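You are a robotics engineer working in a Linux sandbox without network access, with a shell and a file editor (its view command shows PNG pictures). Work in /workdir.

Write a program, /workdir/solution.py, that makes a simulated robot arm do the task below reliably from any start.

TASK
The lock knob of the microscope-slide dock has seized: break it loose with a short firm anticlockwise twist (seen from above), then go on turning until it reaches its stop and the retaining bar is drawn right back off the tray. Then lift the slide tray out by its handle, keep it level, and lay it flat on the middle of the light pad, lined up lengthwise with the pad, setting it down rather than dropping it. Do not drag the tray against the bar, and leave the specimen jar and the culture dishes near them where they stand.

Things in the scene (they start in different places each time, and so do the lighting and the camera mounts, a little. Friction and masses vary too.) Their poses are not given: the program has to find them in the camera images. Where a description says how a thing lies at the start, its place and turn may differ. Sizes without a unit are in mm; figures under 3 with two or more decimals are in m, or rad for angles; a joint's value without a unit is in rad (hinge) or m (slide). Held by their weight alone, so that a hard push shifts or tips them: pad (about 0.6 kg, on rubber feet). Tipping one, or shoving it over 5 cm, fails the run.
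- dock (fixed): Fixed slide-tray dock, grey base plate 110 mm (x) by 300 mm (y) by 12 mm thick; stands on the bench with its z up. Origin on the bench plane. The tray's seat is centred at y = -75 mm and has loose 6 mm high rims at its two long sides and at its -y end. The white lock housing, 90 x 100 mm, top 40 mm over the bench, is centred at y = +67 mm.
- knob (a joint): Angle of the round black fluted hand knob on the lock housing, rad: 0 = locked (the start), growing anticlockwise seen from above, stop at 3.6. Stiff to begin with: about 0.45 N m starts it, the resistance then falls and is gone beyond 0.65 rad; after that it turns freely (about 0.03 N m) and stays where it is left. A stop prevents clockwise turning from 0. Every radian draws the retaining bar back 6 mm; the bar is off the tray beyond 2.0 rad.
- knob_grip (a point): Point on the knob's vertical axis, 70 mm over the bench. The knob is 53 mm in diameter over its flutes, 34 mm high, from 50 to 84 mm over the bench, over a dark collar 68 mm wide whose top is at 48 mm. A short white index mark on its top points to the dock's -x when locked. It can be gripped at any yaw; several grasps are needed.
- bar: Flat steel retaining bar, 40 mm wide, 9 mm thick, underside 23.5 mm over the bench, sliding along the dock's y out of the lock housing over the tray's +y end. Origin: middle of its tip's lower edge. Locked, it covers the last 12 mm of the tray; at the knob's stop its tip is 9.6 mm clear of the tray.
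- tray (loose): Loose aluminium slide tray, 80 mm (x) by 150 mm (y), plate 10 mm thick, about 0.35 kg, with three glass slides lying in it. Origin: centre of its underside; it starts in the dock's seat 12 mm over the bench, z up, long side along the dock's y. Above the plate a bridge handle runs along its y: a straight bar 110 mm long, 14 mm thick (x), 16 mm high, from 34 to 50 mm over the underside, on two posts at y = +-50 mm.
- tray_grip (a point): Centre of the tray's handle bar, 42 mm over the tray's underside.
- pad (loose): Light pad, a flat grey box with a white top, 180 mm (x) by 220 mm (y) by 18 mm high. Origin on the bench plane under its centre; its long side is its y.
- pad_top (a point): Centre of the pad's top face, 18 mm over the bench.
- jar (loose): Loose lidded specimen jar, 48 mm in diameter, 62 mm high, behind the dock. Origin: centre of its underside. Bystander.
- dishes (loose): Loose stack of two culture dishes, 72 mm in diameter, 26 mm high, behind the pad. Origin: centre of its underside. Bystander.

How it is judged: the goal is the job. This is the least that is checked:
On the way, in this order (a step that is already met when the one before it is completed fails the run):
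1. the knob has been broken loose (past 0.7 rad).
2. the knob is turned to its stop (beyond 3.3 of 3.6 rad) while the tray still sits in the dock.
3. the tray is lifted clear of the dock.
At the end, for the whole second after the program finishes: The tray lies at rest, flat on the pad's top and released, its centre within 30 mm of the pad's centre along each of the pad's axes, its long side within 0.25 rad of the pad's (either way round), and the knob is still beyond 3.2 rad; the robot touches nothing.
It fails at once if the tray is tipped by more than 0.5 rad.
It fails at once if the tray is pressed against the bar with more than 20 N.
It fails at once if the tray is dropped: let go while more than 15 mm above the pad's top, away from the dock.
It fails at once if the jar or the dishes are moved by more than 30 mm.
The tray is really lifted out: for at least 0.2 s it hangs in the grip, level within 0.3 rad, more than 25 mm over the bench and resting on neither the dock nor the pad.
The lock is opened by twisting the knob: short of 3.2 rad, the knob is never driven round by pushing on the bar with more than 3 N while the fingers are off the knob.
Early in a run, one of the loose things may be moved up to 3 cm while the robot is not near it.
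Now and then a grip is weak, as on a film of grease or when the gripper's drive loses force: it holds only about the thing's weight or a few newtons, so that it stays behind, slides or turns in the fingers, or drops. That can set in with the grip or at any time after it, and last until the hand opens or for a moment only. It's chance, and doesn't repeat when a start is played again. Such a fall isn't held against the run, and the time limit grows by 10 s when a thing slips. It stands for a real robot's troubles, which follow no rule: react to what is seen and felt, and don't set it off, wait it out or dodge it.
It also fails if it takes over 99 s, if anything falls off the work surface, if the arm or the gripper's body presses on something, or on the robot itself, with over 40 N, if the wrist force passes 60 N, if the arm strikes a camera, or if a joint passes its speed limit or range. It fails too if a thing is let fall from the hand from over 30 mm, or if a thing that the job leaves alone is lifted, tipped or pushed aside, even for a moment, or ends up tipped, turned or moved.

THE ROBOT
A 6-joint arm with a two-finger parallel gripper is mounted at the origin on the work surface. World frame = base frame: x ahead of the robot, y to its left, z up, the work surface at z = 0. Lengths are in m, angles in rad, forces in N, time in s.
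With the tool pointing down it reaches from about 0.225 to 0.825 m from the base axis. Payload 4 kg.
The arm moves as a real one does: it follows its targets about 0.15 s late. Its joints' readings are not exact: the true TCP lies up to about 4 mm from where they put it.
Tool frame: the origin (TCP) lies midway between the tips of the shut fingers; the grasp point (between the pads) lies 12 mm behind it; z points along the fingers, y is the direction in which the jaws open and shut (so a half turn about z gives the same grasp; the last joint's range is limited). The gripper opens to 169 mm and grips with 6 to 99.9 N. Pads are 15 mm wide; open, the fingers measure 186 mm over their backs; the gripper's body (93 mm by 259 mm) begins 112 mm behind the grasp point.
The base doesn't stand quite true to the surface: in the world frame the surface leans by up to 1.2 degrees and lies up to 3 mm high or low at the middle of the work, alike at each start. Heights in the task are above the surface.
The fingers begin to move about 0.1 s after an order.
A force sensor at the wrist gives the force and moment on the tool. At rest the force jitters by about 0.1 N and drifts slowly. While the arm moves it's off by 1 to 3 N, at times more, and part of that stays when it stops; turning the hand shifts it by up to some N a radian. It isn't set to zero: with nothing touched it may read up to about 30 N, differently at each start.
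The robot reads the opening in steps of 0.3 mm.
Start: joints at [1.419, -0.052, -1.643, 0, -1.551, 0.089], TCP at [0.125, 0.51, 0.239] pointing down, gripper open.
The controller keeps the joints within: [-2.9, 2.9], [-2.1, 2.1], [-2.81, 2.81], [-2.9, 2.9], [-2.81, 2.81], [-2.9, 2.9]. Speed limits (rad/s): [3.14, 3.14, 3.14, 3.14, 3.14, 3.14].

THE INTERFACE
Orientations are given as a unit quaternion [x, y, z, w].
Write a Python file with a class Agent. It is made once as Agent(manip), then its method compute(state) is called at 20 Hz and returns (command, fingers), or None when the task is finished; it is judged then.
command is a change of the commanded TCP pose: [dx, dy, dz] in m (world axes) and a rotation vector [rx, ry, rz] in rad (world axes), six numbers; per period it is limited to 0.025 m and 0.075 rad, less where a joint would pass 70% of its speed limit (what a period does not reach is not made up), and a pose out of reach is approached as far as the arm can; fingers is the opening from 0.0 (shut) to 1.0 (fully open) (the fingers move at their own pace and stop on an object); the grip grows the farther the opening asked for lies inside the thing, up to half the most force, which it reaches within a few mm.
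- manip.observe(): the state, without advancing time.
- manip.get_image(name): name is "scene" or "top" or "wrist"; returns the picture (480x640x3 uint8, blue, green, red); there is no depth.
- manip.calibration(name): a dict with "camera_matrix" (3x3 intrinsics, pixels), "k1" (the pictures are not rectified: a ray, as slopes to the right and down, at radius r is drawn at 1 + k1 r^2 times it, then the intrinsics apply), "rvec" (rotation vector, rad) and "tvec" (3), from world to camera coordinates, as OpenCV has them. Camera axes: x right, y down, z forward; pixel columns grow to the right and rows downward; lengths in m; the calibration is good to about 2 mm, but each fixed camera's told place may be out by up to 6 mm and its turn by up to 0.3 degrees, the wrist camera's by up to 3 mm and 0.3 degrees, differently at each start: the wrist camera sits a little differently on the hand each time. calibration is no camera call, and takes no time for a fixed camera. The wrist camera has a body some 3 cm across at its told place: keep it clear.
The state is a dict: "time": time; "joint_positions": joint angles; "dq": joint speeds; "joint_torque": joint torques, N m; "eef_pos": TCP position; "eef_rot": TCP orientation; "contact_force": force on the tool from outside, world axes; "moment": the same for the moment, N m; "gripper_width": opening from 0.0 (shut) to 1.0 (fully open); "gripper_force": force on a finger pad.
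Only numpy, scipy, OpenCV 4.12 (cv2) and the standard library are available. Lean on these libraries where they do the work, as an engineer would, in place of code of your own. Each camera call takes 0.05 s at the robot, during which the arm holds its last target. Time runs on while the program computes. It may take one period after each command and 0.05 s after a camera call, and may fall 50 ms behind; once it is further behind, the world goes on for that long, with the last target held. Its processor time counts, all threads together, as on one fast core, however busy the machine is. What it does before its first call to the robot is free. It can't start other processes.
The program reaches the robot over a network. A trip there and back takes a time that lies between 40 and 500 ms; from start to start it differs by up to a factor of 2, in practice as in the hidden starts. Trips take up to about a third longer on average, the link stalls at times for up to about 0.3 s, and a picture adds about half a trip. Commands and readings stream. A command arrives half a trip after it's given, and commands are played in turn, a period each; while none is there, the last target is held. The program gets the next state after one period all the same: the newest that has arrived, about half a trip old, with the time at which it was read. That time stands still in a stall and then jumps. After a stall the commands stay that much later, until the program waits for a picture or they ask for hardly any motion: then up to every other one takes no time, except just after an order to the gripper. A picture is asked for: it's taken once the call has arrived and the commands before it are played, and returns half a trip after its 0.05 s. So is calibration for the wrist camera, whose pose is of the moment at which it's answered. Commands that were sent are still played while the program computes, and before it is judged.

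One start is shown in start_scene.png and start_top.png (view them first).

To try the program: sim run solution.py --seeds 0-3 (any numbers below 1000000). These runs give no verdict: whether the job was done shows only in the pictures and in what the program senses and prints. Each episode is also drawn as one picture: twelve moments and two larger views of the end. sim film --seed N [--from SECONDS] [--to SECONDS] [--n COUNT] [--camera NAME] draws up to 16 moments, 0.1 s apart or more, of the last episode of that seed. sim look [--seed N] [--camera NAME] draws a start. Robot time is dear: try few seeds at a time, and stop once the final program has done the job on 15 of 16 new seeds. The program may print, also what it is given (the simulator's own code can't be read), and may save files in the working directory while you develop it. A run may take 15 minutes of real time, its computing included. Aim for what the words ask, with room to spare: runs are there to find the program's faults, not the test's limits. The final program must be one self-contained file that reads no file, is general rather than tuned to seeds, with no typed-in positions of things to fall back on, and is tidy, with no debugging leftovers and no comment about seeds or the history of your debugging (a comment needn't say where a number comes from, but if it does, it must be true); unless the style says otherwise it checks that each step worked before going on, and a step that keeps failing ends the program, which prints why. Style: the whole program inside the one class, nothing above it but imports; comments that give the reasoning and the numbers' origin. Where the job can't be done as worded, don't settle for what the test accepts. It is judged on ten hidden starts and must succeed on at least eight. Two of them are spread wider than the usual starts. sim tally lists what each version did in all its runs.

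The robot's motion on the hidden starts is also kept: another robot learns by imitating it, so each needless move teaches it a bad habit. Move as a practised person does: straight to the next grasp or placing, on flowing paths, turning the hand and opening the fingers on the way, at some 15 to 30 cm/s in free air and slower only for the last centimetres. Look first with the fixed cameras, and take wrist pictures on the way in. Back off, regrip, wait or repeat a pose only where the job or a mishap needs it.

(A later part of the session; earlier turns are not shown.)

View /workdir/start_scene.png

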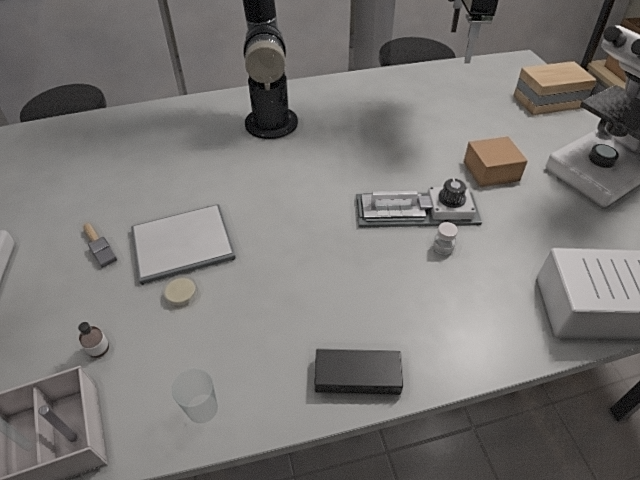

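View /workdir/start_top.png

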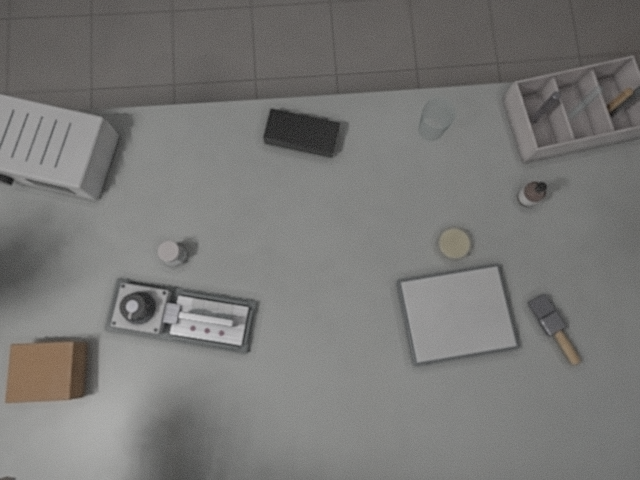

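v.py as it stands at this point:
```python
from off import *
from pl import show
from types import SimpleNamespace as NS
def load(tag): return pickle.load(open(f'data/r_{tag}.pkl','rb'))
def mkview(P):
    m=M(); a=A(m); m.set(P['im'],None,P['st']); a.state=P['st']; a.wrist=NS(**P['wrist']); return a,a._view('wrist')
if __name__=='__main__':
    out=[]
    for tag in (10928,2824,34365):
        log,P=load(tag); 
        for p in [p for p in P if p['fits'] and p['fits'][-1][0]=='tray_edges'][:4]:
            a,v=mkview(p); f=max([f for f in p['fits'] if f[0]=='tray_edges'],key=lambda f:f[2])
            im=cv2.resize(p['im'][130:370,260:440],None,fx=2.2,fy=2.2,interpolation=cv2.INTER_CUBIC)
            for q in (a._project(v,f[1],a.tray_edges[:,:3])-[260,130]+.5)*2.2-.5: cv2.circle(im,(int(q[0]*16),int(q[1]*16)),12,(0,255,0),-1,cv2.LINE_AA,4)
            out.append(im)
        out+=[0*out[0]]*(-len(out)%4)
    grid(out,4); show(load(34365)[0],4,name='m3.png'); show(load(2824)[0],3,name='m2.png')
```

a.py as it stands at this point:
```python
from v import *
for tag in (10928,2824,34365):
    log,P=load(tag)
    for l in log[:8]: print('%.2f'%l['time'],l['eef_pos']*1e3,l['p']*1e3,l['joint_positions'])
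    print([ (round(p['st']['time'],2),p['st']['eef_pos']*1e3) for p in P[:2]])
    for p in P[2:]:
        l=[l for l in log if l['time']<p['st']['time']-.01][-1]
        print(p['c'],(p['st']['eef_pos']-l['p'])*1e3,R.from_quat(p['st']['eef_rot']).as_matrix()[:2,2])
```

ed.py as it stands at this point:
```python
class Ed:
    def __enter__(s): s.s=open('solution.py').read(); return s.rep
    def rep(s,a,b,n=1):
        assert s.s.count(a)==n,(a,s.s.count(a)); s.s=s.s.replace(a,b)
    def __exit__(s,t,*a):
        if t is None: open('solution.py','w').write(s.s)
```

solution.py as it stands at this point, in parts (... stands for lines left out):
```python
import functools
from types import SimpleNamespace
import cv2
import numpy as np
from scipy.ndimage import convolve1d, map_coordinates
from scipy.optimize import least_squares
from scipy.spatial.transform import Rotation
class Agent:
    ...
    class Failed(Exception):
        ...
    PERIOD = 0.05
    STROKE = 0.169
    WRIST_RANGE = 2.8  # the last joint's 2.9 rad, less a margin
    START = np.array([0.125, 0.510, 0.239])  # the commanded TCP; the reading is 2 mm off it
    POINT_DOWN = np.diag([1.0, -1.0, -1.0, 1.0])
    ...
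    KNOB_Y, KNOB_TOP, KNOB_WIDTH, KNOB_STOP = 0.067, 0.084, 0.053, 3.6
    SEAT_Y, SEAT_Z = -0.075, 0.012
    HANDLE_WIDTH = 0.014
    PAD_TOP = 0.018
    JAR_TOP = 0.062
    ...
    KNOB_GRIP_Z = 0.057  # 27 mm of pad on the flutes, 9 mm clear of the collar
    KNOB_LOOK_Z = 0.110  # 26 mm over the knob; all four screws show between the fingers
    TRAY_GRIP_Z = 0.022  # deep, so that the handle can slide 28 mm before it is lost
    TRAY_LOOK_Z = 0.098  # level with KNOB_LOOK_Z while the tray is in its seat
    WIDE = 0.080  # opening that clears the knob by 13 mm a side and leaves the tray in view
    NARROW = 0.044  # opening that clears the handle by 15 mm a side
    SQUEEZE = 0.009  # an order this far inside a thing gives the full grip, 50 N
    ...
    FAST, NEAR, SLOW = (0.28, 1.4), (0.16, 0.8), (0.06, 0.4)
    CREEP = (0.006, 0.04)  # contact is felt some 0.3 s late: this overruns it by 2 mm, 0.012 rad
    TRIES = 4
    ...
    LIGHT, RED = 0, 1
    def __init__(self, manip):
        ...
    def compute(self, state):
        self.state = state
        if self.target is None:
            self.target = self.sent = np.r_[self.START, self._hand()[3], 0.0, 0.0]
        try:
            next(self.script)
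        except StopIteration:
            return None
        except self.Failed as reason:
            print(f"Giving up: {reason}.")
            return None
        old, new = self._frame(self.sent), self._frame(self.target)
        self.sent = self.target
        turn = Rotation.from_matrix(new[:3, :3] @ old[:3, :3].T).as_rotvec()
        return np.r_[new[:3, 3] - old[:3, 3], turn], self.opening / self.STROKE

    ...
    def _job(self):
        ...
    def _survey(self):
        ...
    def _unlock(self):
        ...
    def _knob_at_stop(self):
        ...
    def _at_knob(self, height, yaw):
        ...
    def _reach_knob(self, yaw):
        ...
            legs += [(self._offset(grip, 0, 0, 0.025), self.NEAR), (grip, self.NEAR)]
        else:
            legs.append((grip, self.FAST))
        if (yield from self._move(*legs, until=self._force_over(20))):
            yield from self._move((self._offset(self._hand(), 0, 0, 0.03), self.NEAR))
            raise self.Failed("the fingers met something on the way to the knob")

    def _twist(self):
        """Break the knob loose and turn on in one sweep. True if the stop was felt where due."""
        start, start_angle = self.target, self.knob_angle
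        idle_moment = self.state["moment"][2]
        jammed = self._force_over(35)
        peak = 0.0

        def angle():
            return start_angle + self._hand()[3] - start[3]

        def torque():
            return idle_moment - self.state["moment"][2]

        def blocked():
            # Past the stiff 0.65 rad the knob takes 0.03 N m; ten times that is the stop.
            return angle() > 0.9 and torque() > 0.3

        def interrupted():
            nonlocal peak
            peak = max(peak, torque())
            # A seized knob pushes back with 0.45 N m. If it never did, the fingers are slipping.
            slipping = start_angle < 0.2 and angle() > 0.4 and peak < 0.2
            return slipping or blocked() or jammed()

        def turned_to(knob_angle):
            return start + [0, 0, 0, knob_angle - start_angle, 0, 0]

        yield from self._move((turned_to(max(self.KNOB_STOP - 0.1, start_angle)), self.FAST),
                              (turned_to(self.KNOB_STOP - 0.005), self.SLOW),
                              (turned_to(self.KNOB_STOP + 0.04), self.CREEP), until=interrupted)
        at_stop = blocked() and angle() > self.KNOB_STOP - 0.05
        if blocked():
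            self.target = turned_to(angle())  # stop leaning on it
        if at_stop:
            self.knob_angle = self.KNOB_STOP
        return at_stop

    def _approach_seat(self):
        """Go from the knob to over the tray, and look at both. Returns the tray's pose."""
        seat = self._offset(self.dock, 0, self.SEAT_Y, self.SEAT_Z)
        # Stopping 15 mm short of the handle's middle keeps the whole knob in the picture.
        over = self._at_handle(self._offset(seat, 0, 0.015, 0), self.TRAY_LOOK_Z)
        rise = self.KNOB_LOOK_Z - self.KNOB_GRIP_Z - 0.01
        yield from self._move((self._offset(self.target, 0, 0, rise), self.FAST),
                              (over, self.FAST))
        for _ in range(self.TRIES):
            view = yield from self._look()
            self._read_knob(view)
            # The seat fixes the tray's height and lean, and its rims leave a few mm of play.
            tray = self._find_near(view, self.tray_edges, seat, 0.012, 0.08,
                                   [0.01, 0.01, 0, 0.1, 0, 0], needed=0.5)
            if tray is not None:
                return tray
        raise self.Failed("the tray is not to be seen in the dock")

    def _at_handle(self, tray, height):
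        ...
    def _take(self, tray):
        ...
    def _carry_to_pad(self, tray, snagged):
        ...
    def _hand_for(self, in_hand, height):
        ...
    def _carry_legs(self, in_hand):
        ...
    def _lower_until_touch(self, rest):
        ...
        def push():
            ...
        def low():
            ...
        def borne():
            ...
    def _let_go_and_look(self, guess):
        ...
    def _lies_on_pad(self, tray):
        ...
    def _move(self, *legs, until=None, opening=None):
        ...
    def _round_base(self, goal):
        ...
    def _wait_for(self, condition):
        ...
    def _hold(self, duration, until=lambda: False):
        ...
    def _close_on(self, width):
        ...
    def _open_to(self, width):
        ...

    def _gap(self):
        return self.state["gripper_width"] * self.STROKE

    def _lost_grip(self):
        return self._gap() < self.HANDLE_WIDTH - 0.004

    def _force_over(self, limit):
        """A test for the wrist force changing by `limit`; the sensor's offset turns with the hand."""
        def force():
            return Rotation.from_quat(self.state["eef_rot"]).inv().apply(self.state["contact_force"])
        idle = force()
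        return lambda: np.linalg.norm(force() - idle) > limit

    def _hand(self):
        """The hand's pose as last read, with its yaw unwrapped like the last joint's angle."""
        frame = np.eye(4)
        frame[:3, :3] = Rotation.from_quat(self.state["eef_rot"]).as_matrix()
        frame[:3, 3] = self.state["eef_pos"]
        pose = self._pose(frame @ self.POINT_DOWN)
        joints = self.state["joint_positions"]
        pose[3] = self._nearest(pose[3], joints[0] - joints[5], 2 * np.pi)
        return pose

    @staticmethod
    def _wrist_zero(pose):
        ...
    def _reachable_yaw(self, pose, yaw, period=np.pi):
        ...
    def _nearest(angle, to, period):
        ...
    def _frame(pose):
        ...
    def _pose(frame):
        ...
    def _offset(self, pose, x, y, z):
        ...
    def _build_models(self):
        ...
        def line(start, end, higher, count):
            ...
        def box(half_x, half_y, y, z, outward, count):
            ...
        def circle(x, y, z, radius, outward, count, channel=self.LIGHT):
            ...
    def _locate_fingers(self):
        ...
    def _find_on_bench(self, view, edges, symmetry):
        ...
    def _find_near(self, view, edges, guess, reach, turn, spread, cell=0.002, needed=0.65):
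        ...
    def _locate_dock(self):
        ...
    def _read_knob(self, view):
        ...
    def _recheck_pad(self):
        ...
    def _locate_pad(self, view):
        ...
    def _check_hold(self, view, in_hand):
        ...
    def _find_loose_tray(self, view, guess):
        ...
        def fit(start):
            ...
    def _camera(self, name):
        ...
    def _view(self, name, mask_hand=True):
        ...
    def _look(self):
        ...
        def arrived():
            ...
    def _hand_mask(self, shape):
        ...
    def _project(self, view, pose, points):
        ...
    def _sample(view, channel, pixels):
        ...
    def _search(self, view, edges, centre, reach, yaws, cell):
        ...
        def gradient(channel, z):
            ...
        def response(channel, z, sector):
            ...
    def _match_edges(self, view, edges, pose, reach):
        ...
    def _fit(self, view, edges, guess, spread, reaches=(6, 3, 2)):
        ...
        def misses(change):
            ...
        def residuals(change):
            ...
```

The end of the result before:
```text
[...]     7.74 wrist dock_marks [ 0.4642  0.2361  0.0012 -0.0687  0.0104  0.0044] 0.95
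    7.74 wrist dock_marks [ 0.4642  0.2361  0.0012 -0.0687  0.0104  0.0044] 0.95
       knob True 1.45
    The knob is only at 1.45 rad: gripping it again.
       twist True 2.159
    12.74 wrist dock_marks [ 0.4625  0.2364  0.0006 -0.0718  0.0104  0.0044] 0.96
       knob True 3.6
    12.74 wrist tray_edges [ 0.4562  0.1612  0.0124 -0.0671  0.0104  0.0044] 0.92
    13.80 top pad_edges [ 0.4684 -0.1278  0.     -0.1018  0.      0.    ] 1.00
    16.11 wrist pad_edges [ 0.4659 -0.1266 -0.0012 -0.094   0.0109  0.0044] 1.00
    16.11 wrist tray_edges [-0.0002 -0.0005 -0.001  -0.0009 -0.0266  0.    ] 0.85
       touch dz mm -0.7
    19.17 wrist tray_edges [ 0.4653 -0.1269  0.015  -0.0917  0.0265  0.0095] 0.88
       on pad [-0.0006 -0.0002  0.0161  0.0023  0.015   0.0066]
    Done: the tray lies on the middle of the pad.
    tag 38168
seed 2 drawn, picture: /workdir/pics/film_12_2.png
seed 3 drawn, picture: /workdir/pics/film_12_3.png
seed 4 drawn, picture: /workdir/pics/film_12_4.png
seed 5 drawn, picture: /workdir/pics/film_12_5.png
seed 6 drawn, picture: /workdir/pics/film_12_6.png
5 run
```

```bash
cd /workdir; cat > a.py <<'E'
from v import *
log,P=load(38168); show(log,0,name='m3.png')
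for l in log:
    if 4.3<l['time']<7.2:
        M=R.from_quat(l['eef_rot']).as_matrix(); print('%.2f'%l['time'],'yaw %.3f cmd %.3f'%(np.arctan2(M[1,0],M[0,0]),l['yaw']),l['contact_force'].round(1),l['moment'].round(2),'w %.1f gf %.0f'%(l['gripper_width']*169,l['gripper_force']))
E
python3 a.py
```

View /workdir/m3.png

View /workdir/pics/film_12_5.png

```text
4.31 yaw -1.644 cmd -1.643 [-6.8  1.5  1. ] [0.06 0.23 0.12] w 78.1 gf 0
4.36 yaw -1.644 cmd -1.643 [-6.6  1.6  1.2] [0.06 0.22 0.14] w 69.7 gf 0
4.41 yaw -1.644 cmd -1.643 [-6.7  1.3  1. ] [0.05 0.21 0.14] w 58.6 gf 0
4.46 yaw -1.644 cmd -1.640 [-12.1  -0.4   4.8] [-0.73  0.91  0.14] w 51.5 gf 50
4.51 yaw -1.644 cmd -1.629 [-10.3  -0.5   8. ] [-0.47  1.01  0.15] w 51.5 gf 50
4.56 yaw -1.644 cmd -1.602 [-10.5  -0.2   7.9] [-0.24  1.15  0.14] w 51.5 gf 50
4.61 yaw -1.644 cmd -1.559 [-10.5  -0.1   7.7] [-0.21  1.19  0.14] w 51.5 gf 50
4.66 yaw -1.644 cmd -1.500 [-10.6  -0.    7.7] [-0.25  1.17  0.15] w 51.5 gf 50
4.71 yaw -1.643 cmd -1.433 [-10.6  -0.1   7.9] [-0.27  1.16  0.12] w 51.5 gf 50
4.76 yaw -1.637 cmd -1.363 [-10.3  -0.2   8. ] [-0.27  1.16  0.1 ] w 51.5 gf 50
4.81 yaw -1.622 cmd -1.293 [-10.3  -0.1   7.9] [-0.28  1.21  0.09] w 51.5 gf 50
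4.86 yaw -1.598 cmd -1.223 [-10.9   0.    8.7] [-0.31  1.54 -0.34] w 51.5 gf 50
4.91 yaw -1.561 cmd -1.153 [-10.9   0.6   8.2] [-0.29  1.75 -0.44] w 51.5 gf 50
4.96 yaw -1.511 cmd -1.083 [-11.    0.2   9.1] [-0.35  1.83 -0.39] w 51.5 gf 50
5.01 yaw -1.452 cmd -1.013 [-10.1   0.1   9.3] [-0.32  1.9  -0.31] w 51.5 gf 50
5.06 yaw -1.389 cmd -0.943 [-10.5   0.1  10. ] [-0.32  1.95 -0.23] w 51.5 gf 50
5.11 yaw -1.322 cmd -0.873 [-9.3 -0.4  8.6] [-0.32  2.   -0.11] w 51.5 gf 50
5.16 yaw -1.253 cmd -0.803 [-9.9  0.3  9.4] [-0.31  2.02 -0.  ] w 51.5 gf 50
5.21 yaw -1.180 cmd -0.733 [-10.6   0.    9.4] [-0.32  2.04  0.03] w 51.5 gf 50
5.26 yaw -1.108 cmd -0.663 [-10.4   0.5   8.9] [-0.31  1.99  0.18] w 51.5 gf 50
5.31 yaw -1.038 cmd -0.593 [-9.9  0.3  9. ] [-0.33  1.96  0.24] w 51.5 gf 50
5.36 yaw -0.975 cmd -0.523 [-9.   0.8  7.9] [-0.21  1.74 -0.12] w 51.5 gf 50
5.41 yaw -0.905 cmd -0.453 [-9.5 -0.1  9.4] [-0.34  1.87 -0.1 ] w 51.5 gf 50
5.46 yaw -0.835 cmd -0.383 [-9.5 -0.2 10.1] [-0.35  1.88 -0.13] w 51.5 gf 50
5.51 yaw -0.765 cmd -0.313 [-9.  -0.1 10.9] [-0.36  1.87 -0.12] w 51.5 gf 50
5.56 yaw -0.695 cmd -0.243 [-9.1 -0.6 10.7] [-0.39  1.87 -0.13] w 51.5 gf 50
5.61 yaw -0.626 cmd -0.173 [-9.4  0.3 10.3] [-0.43  1.87 -0.14] w 51.5 gf 50
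5.66 yaw -0.556 cmd -0.103 [-8.6  0.7 10.6] [-0.47  1.84 -0.16] w 51.5 gf 50
5.71 yaw -0.486 cmd -0.486 [-8.7  0.4 10.1] [-0.52  1.84 -0.18] w 51.5 gf 50
5.76 yaw -0.416 cmd -0.486 [-9.7  0.5 10.3] [-0.56  1.81 -0.17] w 51.5 gf 50
5.81 yaw -0.346 cmd -0.486 [-8.9  0.1 10.6] [-0.61  1.79 -0.17] w 51.5 gf 50
5.86 yaw -0.276 cmd -0.486 [-8.4  0.3  9.7] [-0.68  1.74 -0.18] w 51.5 gf 50
5.91 yaw -0.220 cmd -0.486 [-7.8  0.2 10. ] [-0.72  1.72 -0.11] w 51.5 gf 50
5.96 yaw -0.196 cmd -0.486 [-1.4  4.5  1.4] [ 0.13  0.06 -0.14] w 53.3 gf 0
6.01 yaw -0.182 cmd -0.486 [-1.4  4.3  1.3] [ 0.09  0.06 -0.1 ] w 61.7 gf 0
6.06 yaw -0.179 cmd -0.486 [-1.4  4.5  1. ] [ 0.11  0.07 -0.15] w 72.3 gf 0
6.11 yaw -0.178 cmd -0.486 [-1.8  4.3  1.5] [ 0.08  0.08 -0.14] w 77.3 gf 0
6.16 yaw -0.178 cmd -0.486 [-1.8  4.   1.2] [ 0.06  0.12 -0.15] w 79.2 gf 0
6.21 yaw -0.178 cmd -0.486 [-1.4  4.4  1.1] [ 0.1   0.09 -0.15] w 79.7 gf 0
6.26 yaw -0.178 cmd -0.486 [-1.3  4.4  1.2] [ 0.08  0.07 -0.14] w 80.0 gf 0
6.31 yaw -0.178 cmd -0.486 [-1.3  4.4  1.1] [ 0.11  0.07 -0.16] w 80.0 gf 0
6.36 yaw -0.178 cmd -0.486 [-1.2  4.5  1. ] [ 0.09  0.07 -0.16] w 80.0 gf 0
6.41 yaw -0.178 cmd -0.486 [-1.5  4.6  1.1] [ 0.09  0.08 -0.15] w 80.0 gf 0
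6.46 yaw -0.178 cmd -0.486 [-1.4  4.1  1.2] [ 0.1   0.09 -0.14] w 80.0 gf 0
6.51 yaw -0.178 cmd -0.486 [-1.4  4.3  1.1] [ 0.09  0.08 -0.15] w 80.0 gf 0
6.56 yaw -0.178 cmd -0.486 [-1.6  4.2  1. ] [ 0.1   0.08 -0.15] w 80.0 gf 0
6.61 yaw -0.179 cmd -0.486 [-1.4  4.3  1.1] [ 0.1   0.08 -0.15] w 80.0 gf 0
6.66 yaw -0.179 cmd -0.486 [-1.5  4.2  1. ] [ 0.09  0.08 -0.15] w 80.0 gf 0
6.71 yaw -0.179 cmd -0.486 [-1.5  4.2  1.2] [ 0.09  0.08 -0.15] w 80.0 gf 0
6.76 yaw -0.179 cmd -0.486 [-1.5  4.3  0.9] [ 0.09  0.08 -0.15] w 80.0 gf 0
6.81 yaw -0.179 cmd -0.486 [-1.4  4.2  1.1] [ 0.09  0.1  -0.15] w 80.0 gf 0
6.86 yaw -0.179 cmd -0.486 [-1.3  4.2  1.1] [ 0.08  0.07 -0.14] w 80.0 gf 0
6.91 yaw -0.179 cmd -0.486 [-1.5  4.2  1. ] [ 0.09  0.08 -0.14] w 80.0 gf 0
6.96 yaw -0.179 cmd -0.486 [-1.4  4.3  1.1] [ 0.1   0.06 -0.15] w 80.0 gf 0
7.01 yaw -0.179 cmd -0.486 [-1.6  4.3  1.2] [ 0.11  0.08 -0.15] w 80.0 gf 0
7.05 yaw -0.179 cmd -0.486 [-1.4  4.4  1. ] [ 0.09  0.08 -0.15] w 80.0 gf 0
7.11 yaw -0.179 cmd -0.486 [-1.5  4.3  1.1] [ 0.08  0.08 -0.15] w 80.0 gf 0
7.16 yaw -0.179 cmd -0.486 [-1.4  4.3  1. ] [ 0.09  0.09 -0.14] w 80.0 gf 0
```

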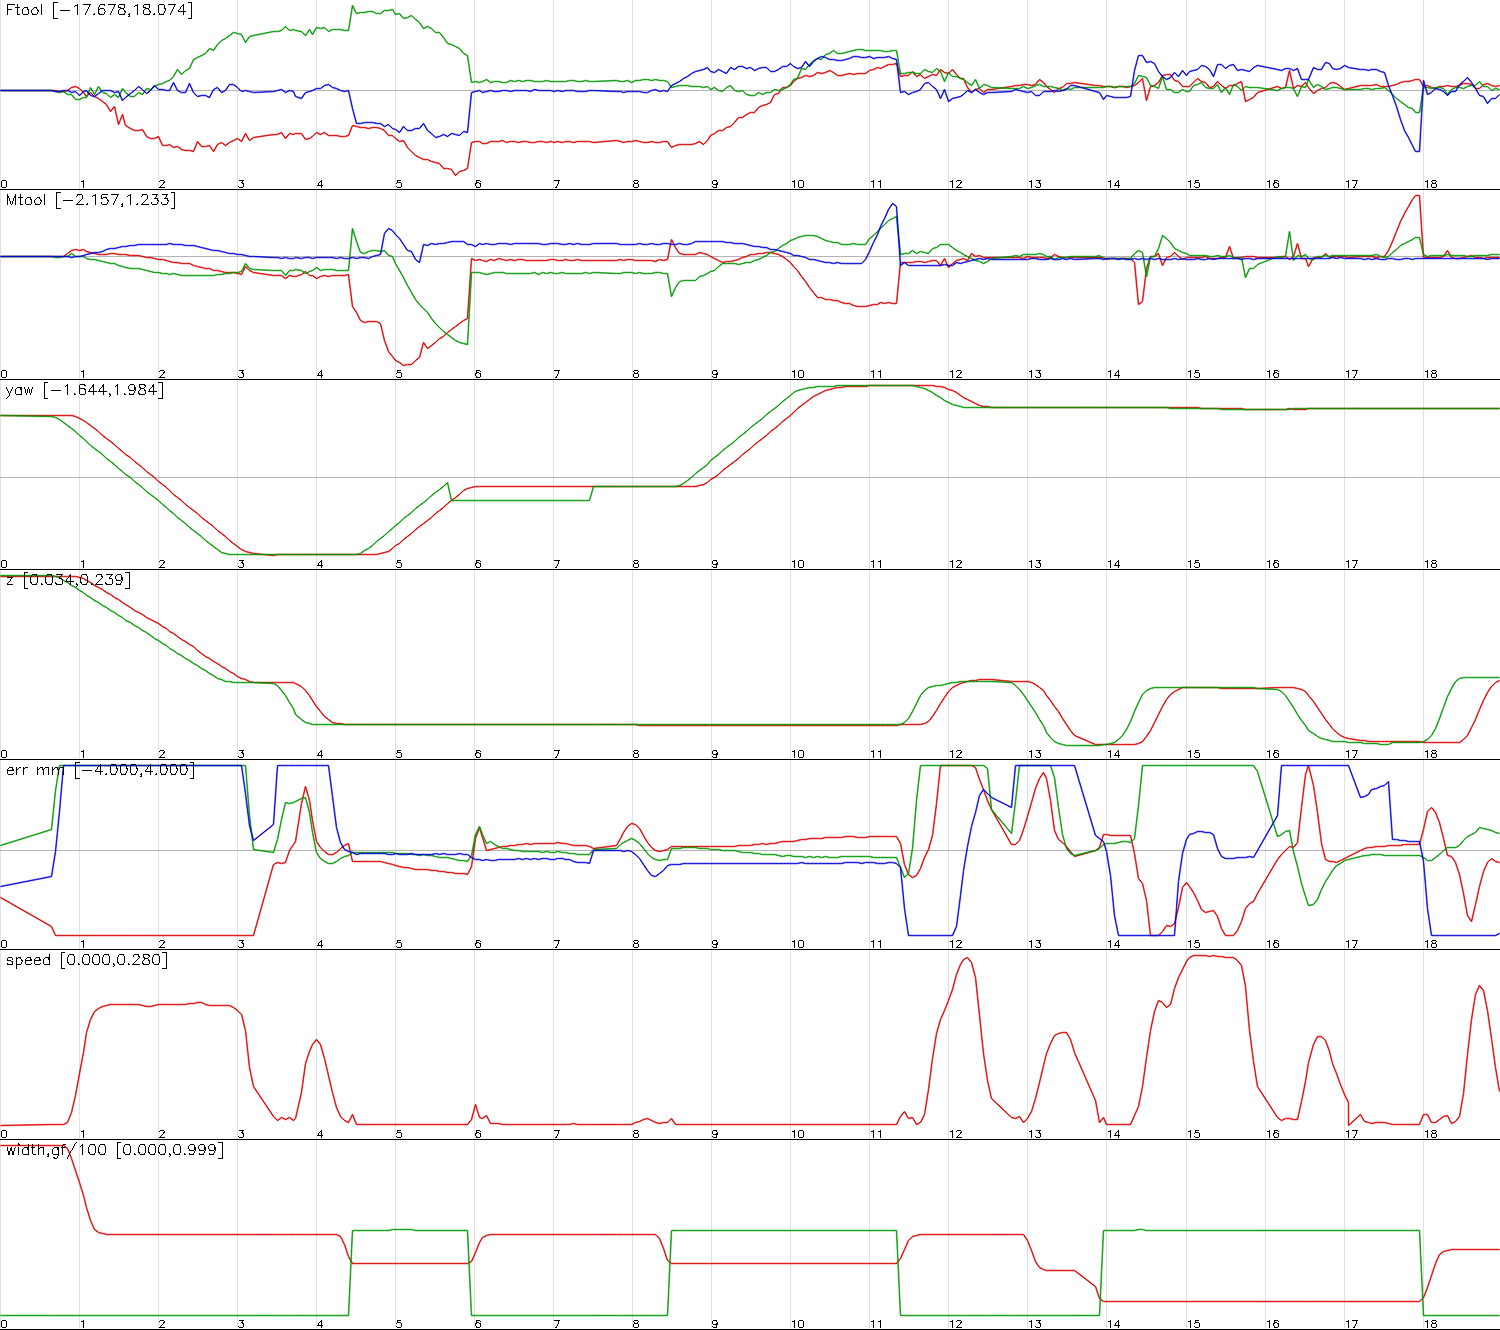

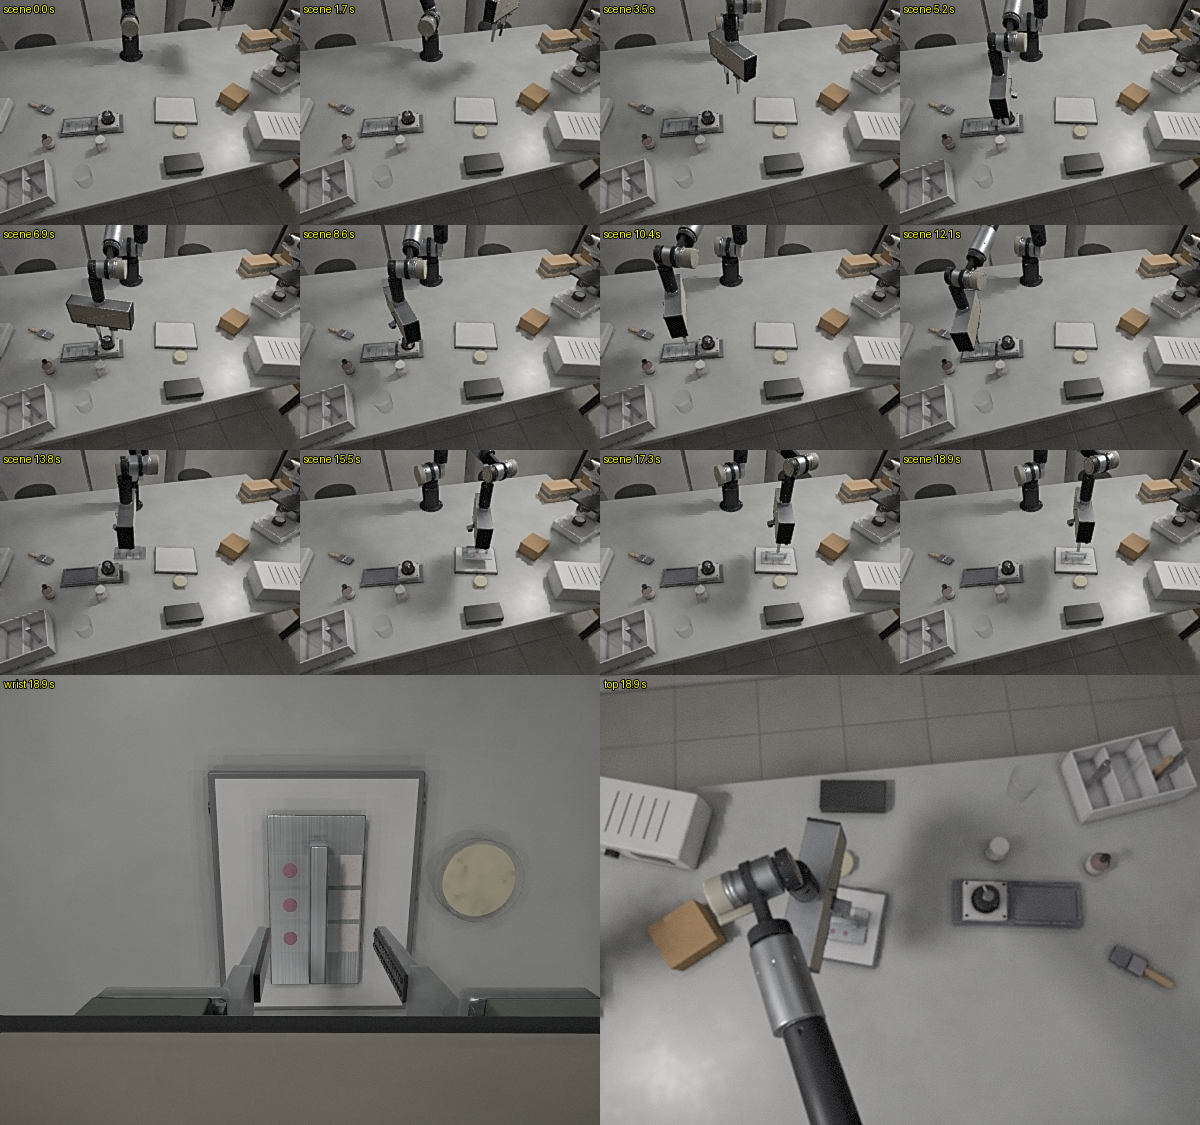

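```bash
cd /workdir; cat >> ed.py <<'E'
def between(rep,x,y,new):
    a=rep.__self__.s; i=a.index(x); j=a.index(y,i); rep(a[i:j],new)
E
python3 - <<'E'
from ed import *
with Ed() as rep:
    between(rep,"    def _twist","    def _approach_seat",'''    def _twist(self):
        """Break the knob loose and turn on in one sweep. True if the stop was felt where due."""
        start, start_angle = self.target, self.knob_angle
        idle = free = self.state["moment"][2]
        jammed = self._force_over(40)
        broke_loose, at_stop = start_angle > 0.2, False

        def angle():
            return start_angle + self._hand()[3] - start[3]

        def interrupted():
            # The sensor's offset wanders by some 0.2 N m a radian, so each torque is counted from
            # a reading taken just before it.
            nonlocal free, broke_loose, at_stop
            moment = self.state["moment"][2]
            if angle() < self.KNOB_STOP - 0.1:
                free = moment
            at_stop = free - moment > 0.25  # the free knob takes 0.03 N m
            # A seized knob pushes back with 0.45 N m. If it never did, the fingers are slipping.
            broke_loose = broke_loose or idle - moment > 0.22
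            return at_stop or (angle() > 0.4 and not broke_loose) or jammed()

        def turned_to(knob_angle):
            return start + [0, 0, 0, max(knob_angle - start_angle, 0), 0, 0]

        yield from self._move((turned_to(self.KNOB_STOP - 0.08), self.FAST),
                              (turned_to(self.KNOB_STOP), self.SLOW),
                              (turned_to(self.KNOB_STOP + 0.04), self.CREEP), until=interrupted)
        if at_stop:
            self.knob_angle = self.KNOB_STOP
            self.target = turned_to(angle())  # stop leaning on it
        return at_stop

''')
    between(rep,"    def _force_over","    def _hand(self",'''    def _force_over(self, limit):
        """A test for the load on the fingers growing by `limit` N from what it is now."""
        # The sideways readings wander by up to 20 N as the hand turns. The moment that a sideways
        # force makes at the sensor, about 0.22 m up, tells it ten times better.
        def load():
            to_tool = Rotation.from_quat(self.state["eef_rot"]).inv()
            force, moment = to_tool.apply([self.state["contact_force"], self.state["moment"]])
            return np.r_[moment[:2] / 0.22, force[2]]

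        idle = load()
        return lambda: np.linalg.norm(load() - idle) > limit

''')
    rep('''        old, new = self._frame(self.sent), self._frame(self.target)
        self.sent = self.target
''','''        # What the controller cuts off a step is not made up, so stay under 0.025 m and 0.075 rad.
        step = self.target - self.sent
        step /= max(1.0, np.linalg.norm(step[:3]) / 0.02, np.linalg.norm(step[3:]) / 0.073)
        old, new = self._frame(self.sent), self._frame(self.sent + step)
        self.sent = self.sent + step
''')
E
python3 - <<'E'
s=open('/workdir/wrap.txt').read()
s=s.replace("if len(P['fits']) < 4: print(","if len(P['fits']) < 3 and (sup < .7 or VERB): print(").replace("_Base = Agent","_Base = Agent; VERB = False")
s=s.replace("r = super()._read_knob(v); print('   knob', r, round(s.knob_angle, 3)); return r","r = super()._read_knob(v)\n        if not r or s.knob_angle>0: print('   knob', r, round(s.knob_angle, 3))\n        return r")
open('/workdir/wrap.txt','w').write(s)
E
cat solution.py wrap.txt > dbg.py; sim run dbg.py --seeds 6-13 | grep -v drawn
```

```text
seed 6: ran (16.8 s, 0.14 s of it while the program computed)
  peaks (forces smoothed over 0.04 s; joint_speed as a share of its limit): {'wrist_N': 11.65, 'joint_speed': 0.55}
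  printed:
       twist True 3.601
       knob True 3.595
       touch dz mm -0.7
       on pad [-0.0004 -0.0001  0.0168  0.0026  0.0202  0.0038]
    Done: the tray lies on the middle of the pad.
    tag 38168
seed 7: ran (19.14 s, 0.17 s of it while the program computed)
  peaks (forces smoothed over 0.04 s; joint_speed as a share of its limit): {'wrist_N': 9.06, 'joint_speed': 0.55}
  printed:
       twist True 3.601
       knob True 3.6
       touch dz mm -0.8
       on pad [ 0.0006 -0.0003  0.0185 -0.0033  0.0152 -0.0028]
    Done: the tray lies on the middle of the pad.
    tag 20362
seed 8: ran (18.96 s, 0.19 s of it while the program computed)
  peaks (forces smoothed over 0.04 s; joint_speed as a share of its limit): {'wrist_N': 13.94, 'joint_speed': 0.54}
  printed:
       twist True 3.601
       knob True 3.595
       touch dz mm -0.9
       on pad [ 0.0003 -0.001   0.0171 -0.0031  0.0137 -0.0046]
    Done: the tray lies on the middle of the pad.
    tag 1441
seed 9: ran (19.12 s, 0.17 s of it while the program computed)
  peaks (forces smoothed over 0.04 s; joint_speed as a share of its limit): {'wrist_N': 12.08, 'joint_speed': 0.57}
  printed:
       twist True 3.6
       knob True 3.595
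       touch dz mm 0.5
       on pad [-0.0001 -0.0025  0.0154  0.0031 -0.0115  0.0077]
    Done: the tray lies on the middle of the pad.
    tag 37960
seed 10: ran (17.21 s, 0.13 s of it while the program computed)
  peaks (forces smoothed over 0.04 s; joint_speed as a share of its limit): {'wrist_N': 12.38, 'joint_speed': 0.55}
  printed:
       twist True 3.6
       knob True 3.595
       touch dz mm -0.5
       on pad [-0.0004 -0.0004  0.0145 -0.001   0.0063  0.0107]
    Done: the tray lies on the middle of the pad.
    tag 24378
seed 11: ran (18.54 s, 0.17 s of it while the program computed)
  peaks (forces smoothed over 0.04 s; joint_speed as a share of its limit): {'wrist_N': 12.43, 'joint_speed': 0.56}
  printed:
       twist True 3.6
       knob True 3.6
       touch dz mm -1.0
       on pad [ 0.0003 -0.0005  0.0171  0.0015  0.0116 -0.0052]
    Done: the tray lies on the middle of the pad.
    tag 56914
seed 12: ran (18.31 s, 0.14 s of it while the program computed)
  peaks (forces smoothed over 0.04 s; joint_speed as a share of its limit): {'wrist_N': 11.28, 'joint_speed': 0.57}
  printed:
       twist True 3.6
       knob True 3.595
       touch dz mm -1.3
       on pad [-0.0006 -0.001   0.0167  0.0013 -0.0227  0.0101]
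    Done: the tray lies on the middle of the pad.
    tag 29601
seed 13: ran (19.11 s, 0.17 s of it while the program computed)
  peaks (forces smoothed over 0.04 s; joint_speed as a share of its limit): {'wrist_N': 13.58, 'joint_speed': 0.58}
  printed:
       twist True 3.601
       knob True 3.595
       touch dz mm 0.3
       on pad [-0.0003 -0.0028  0.0141 -0.0005 -0.006   0.0072]
    Done: the tray lies on the middle of the pad.
    tag 18148
8 run
```

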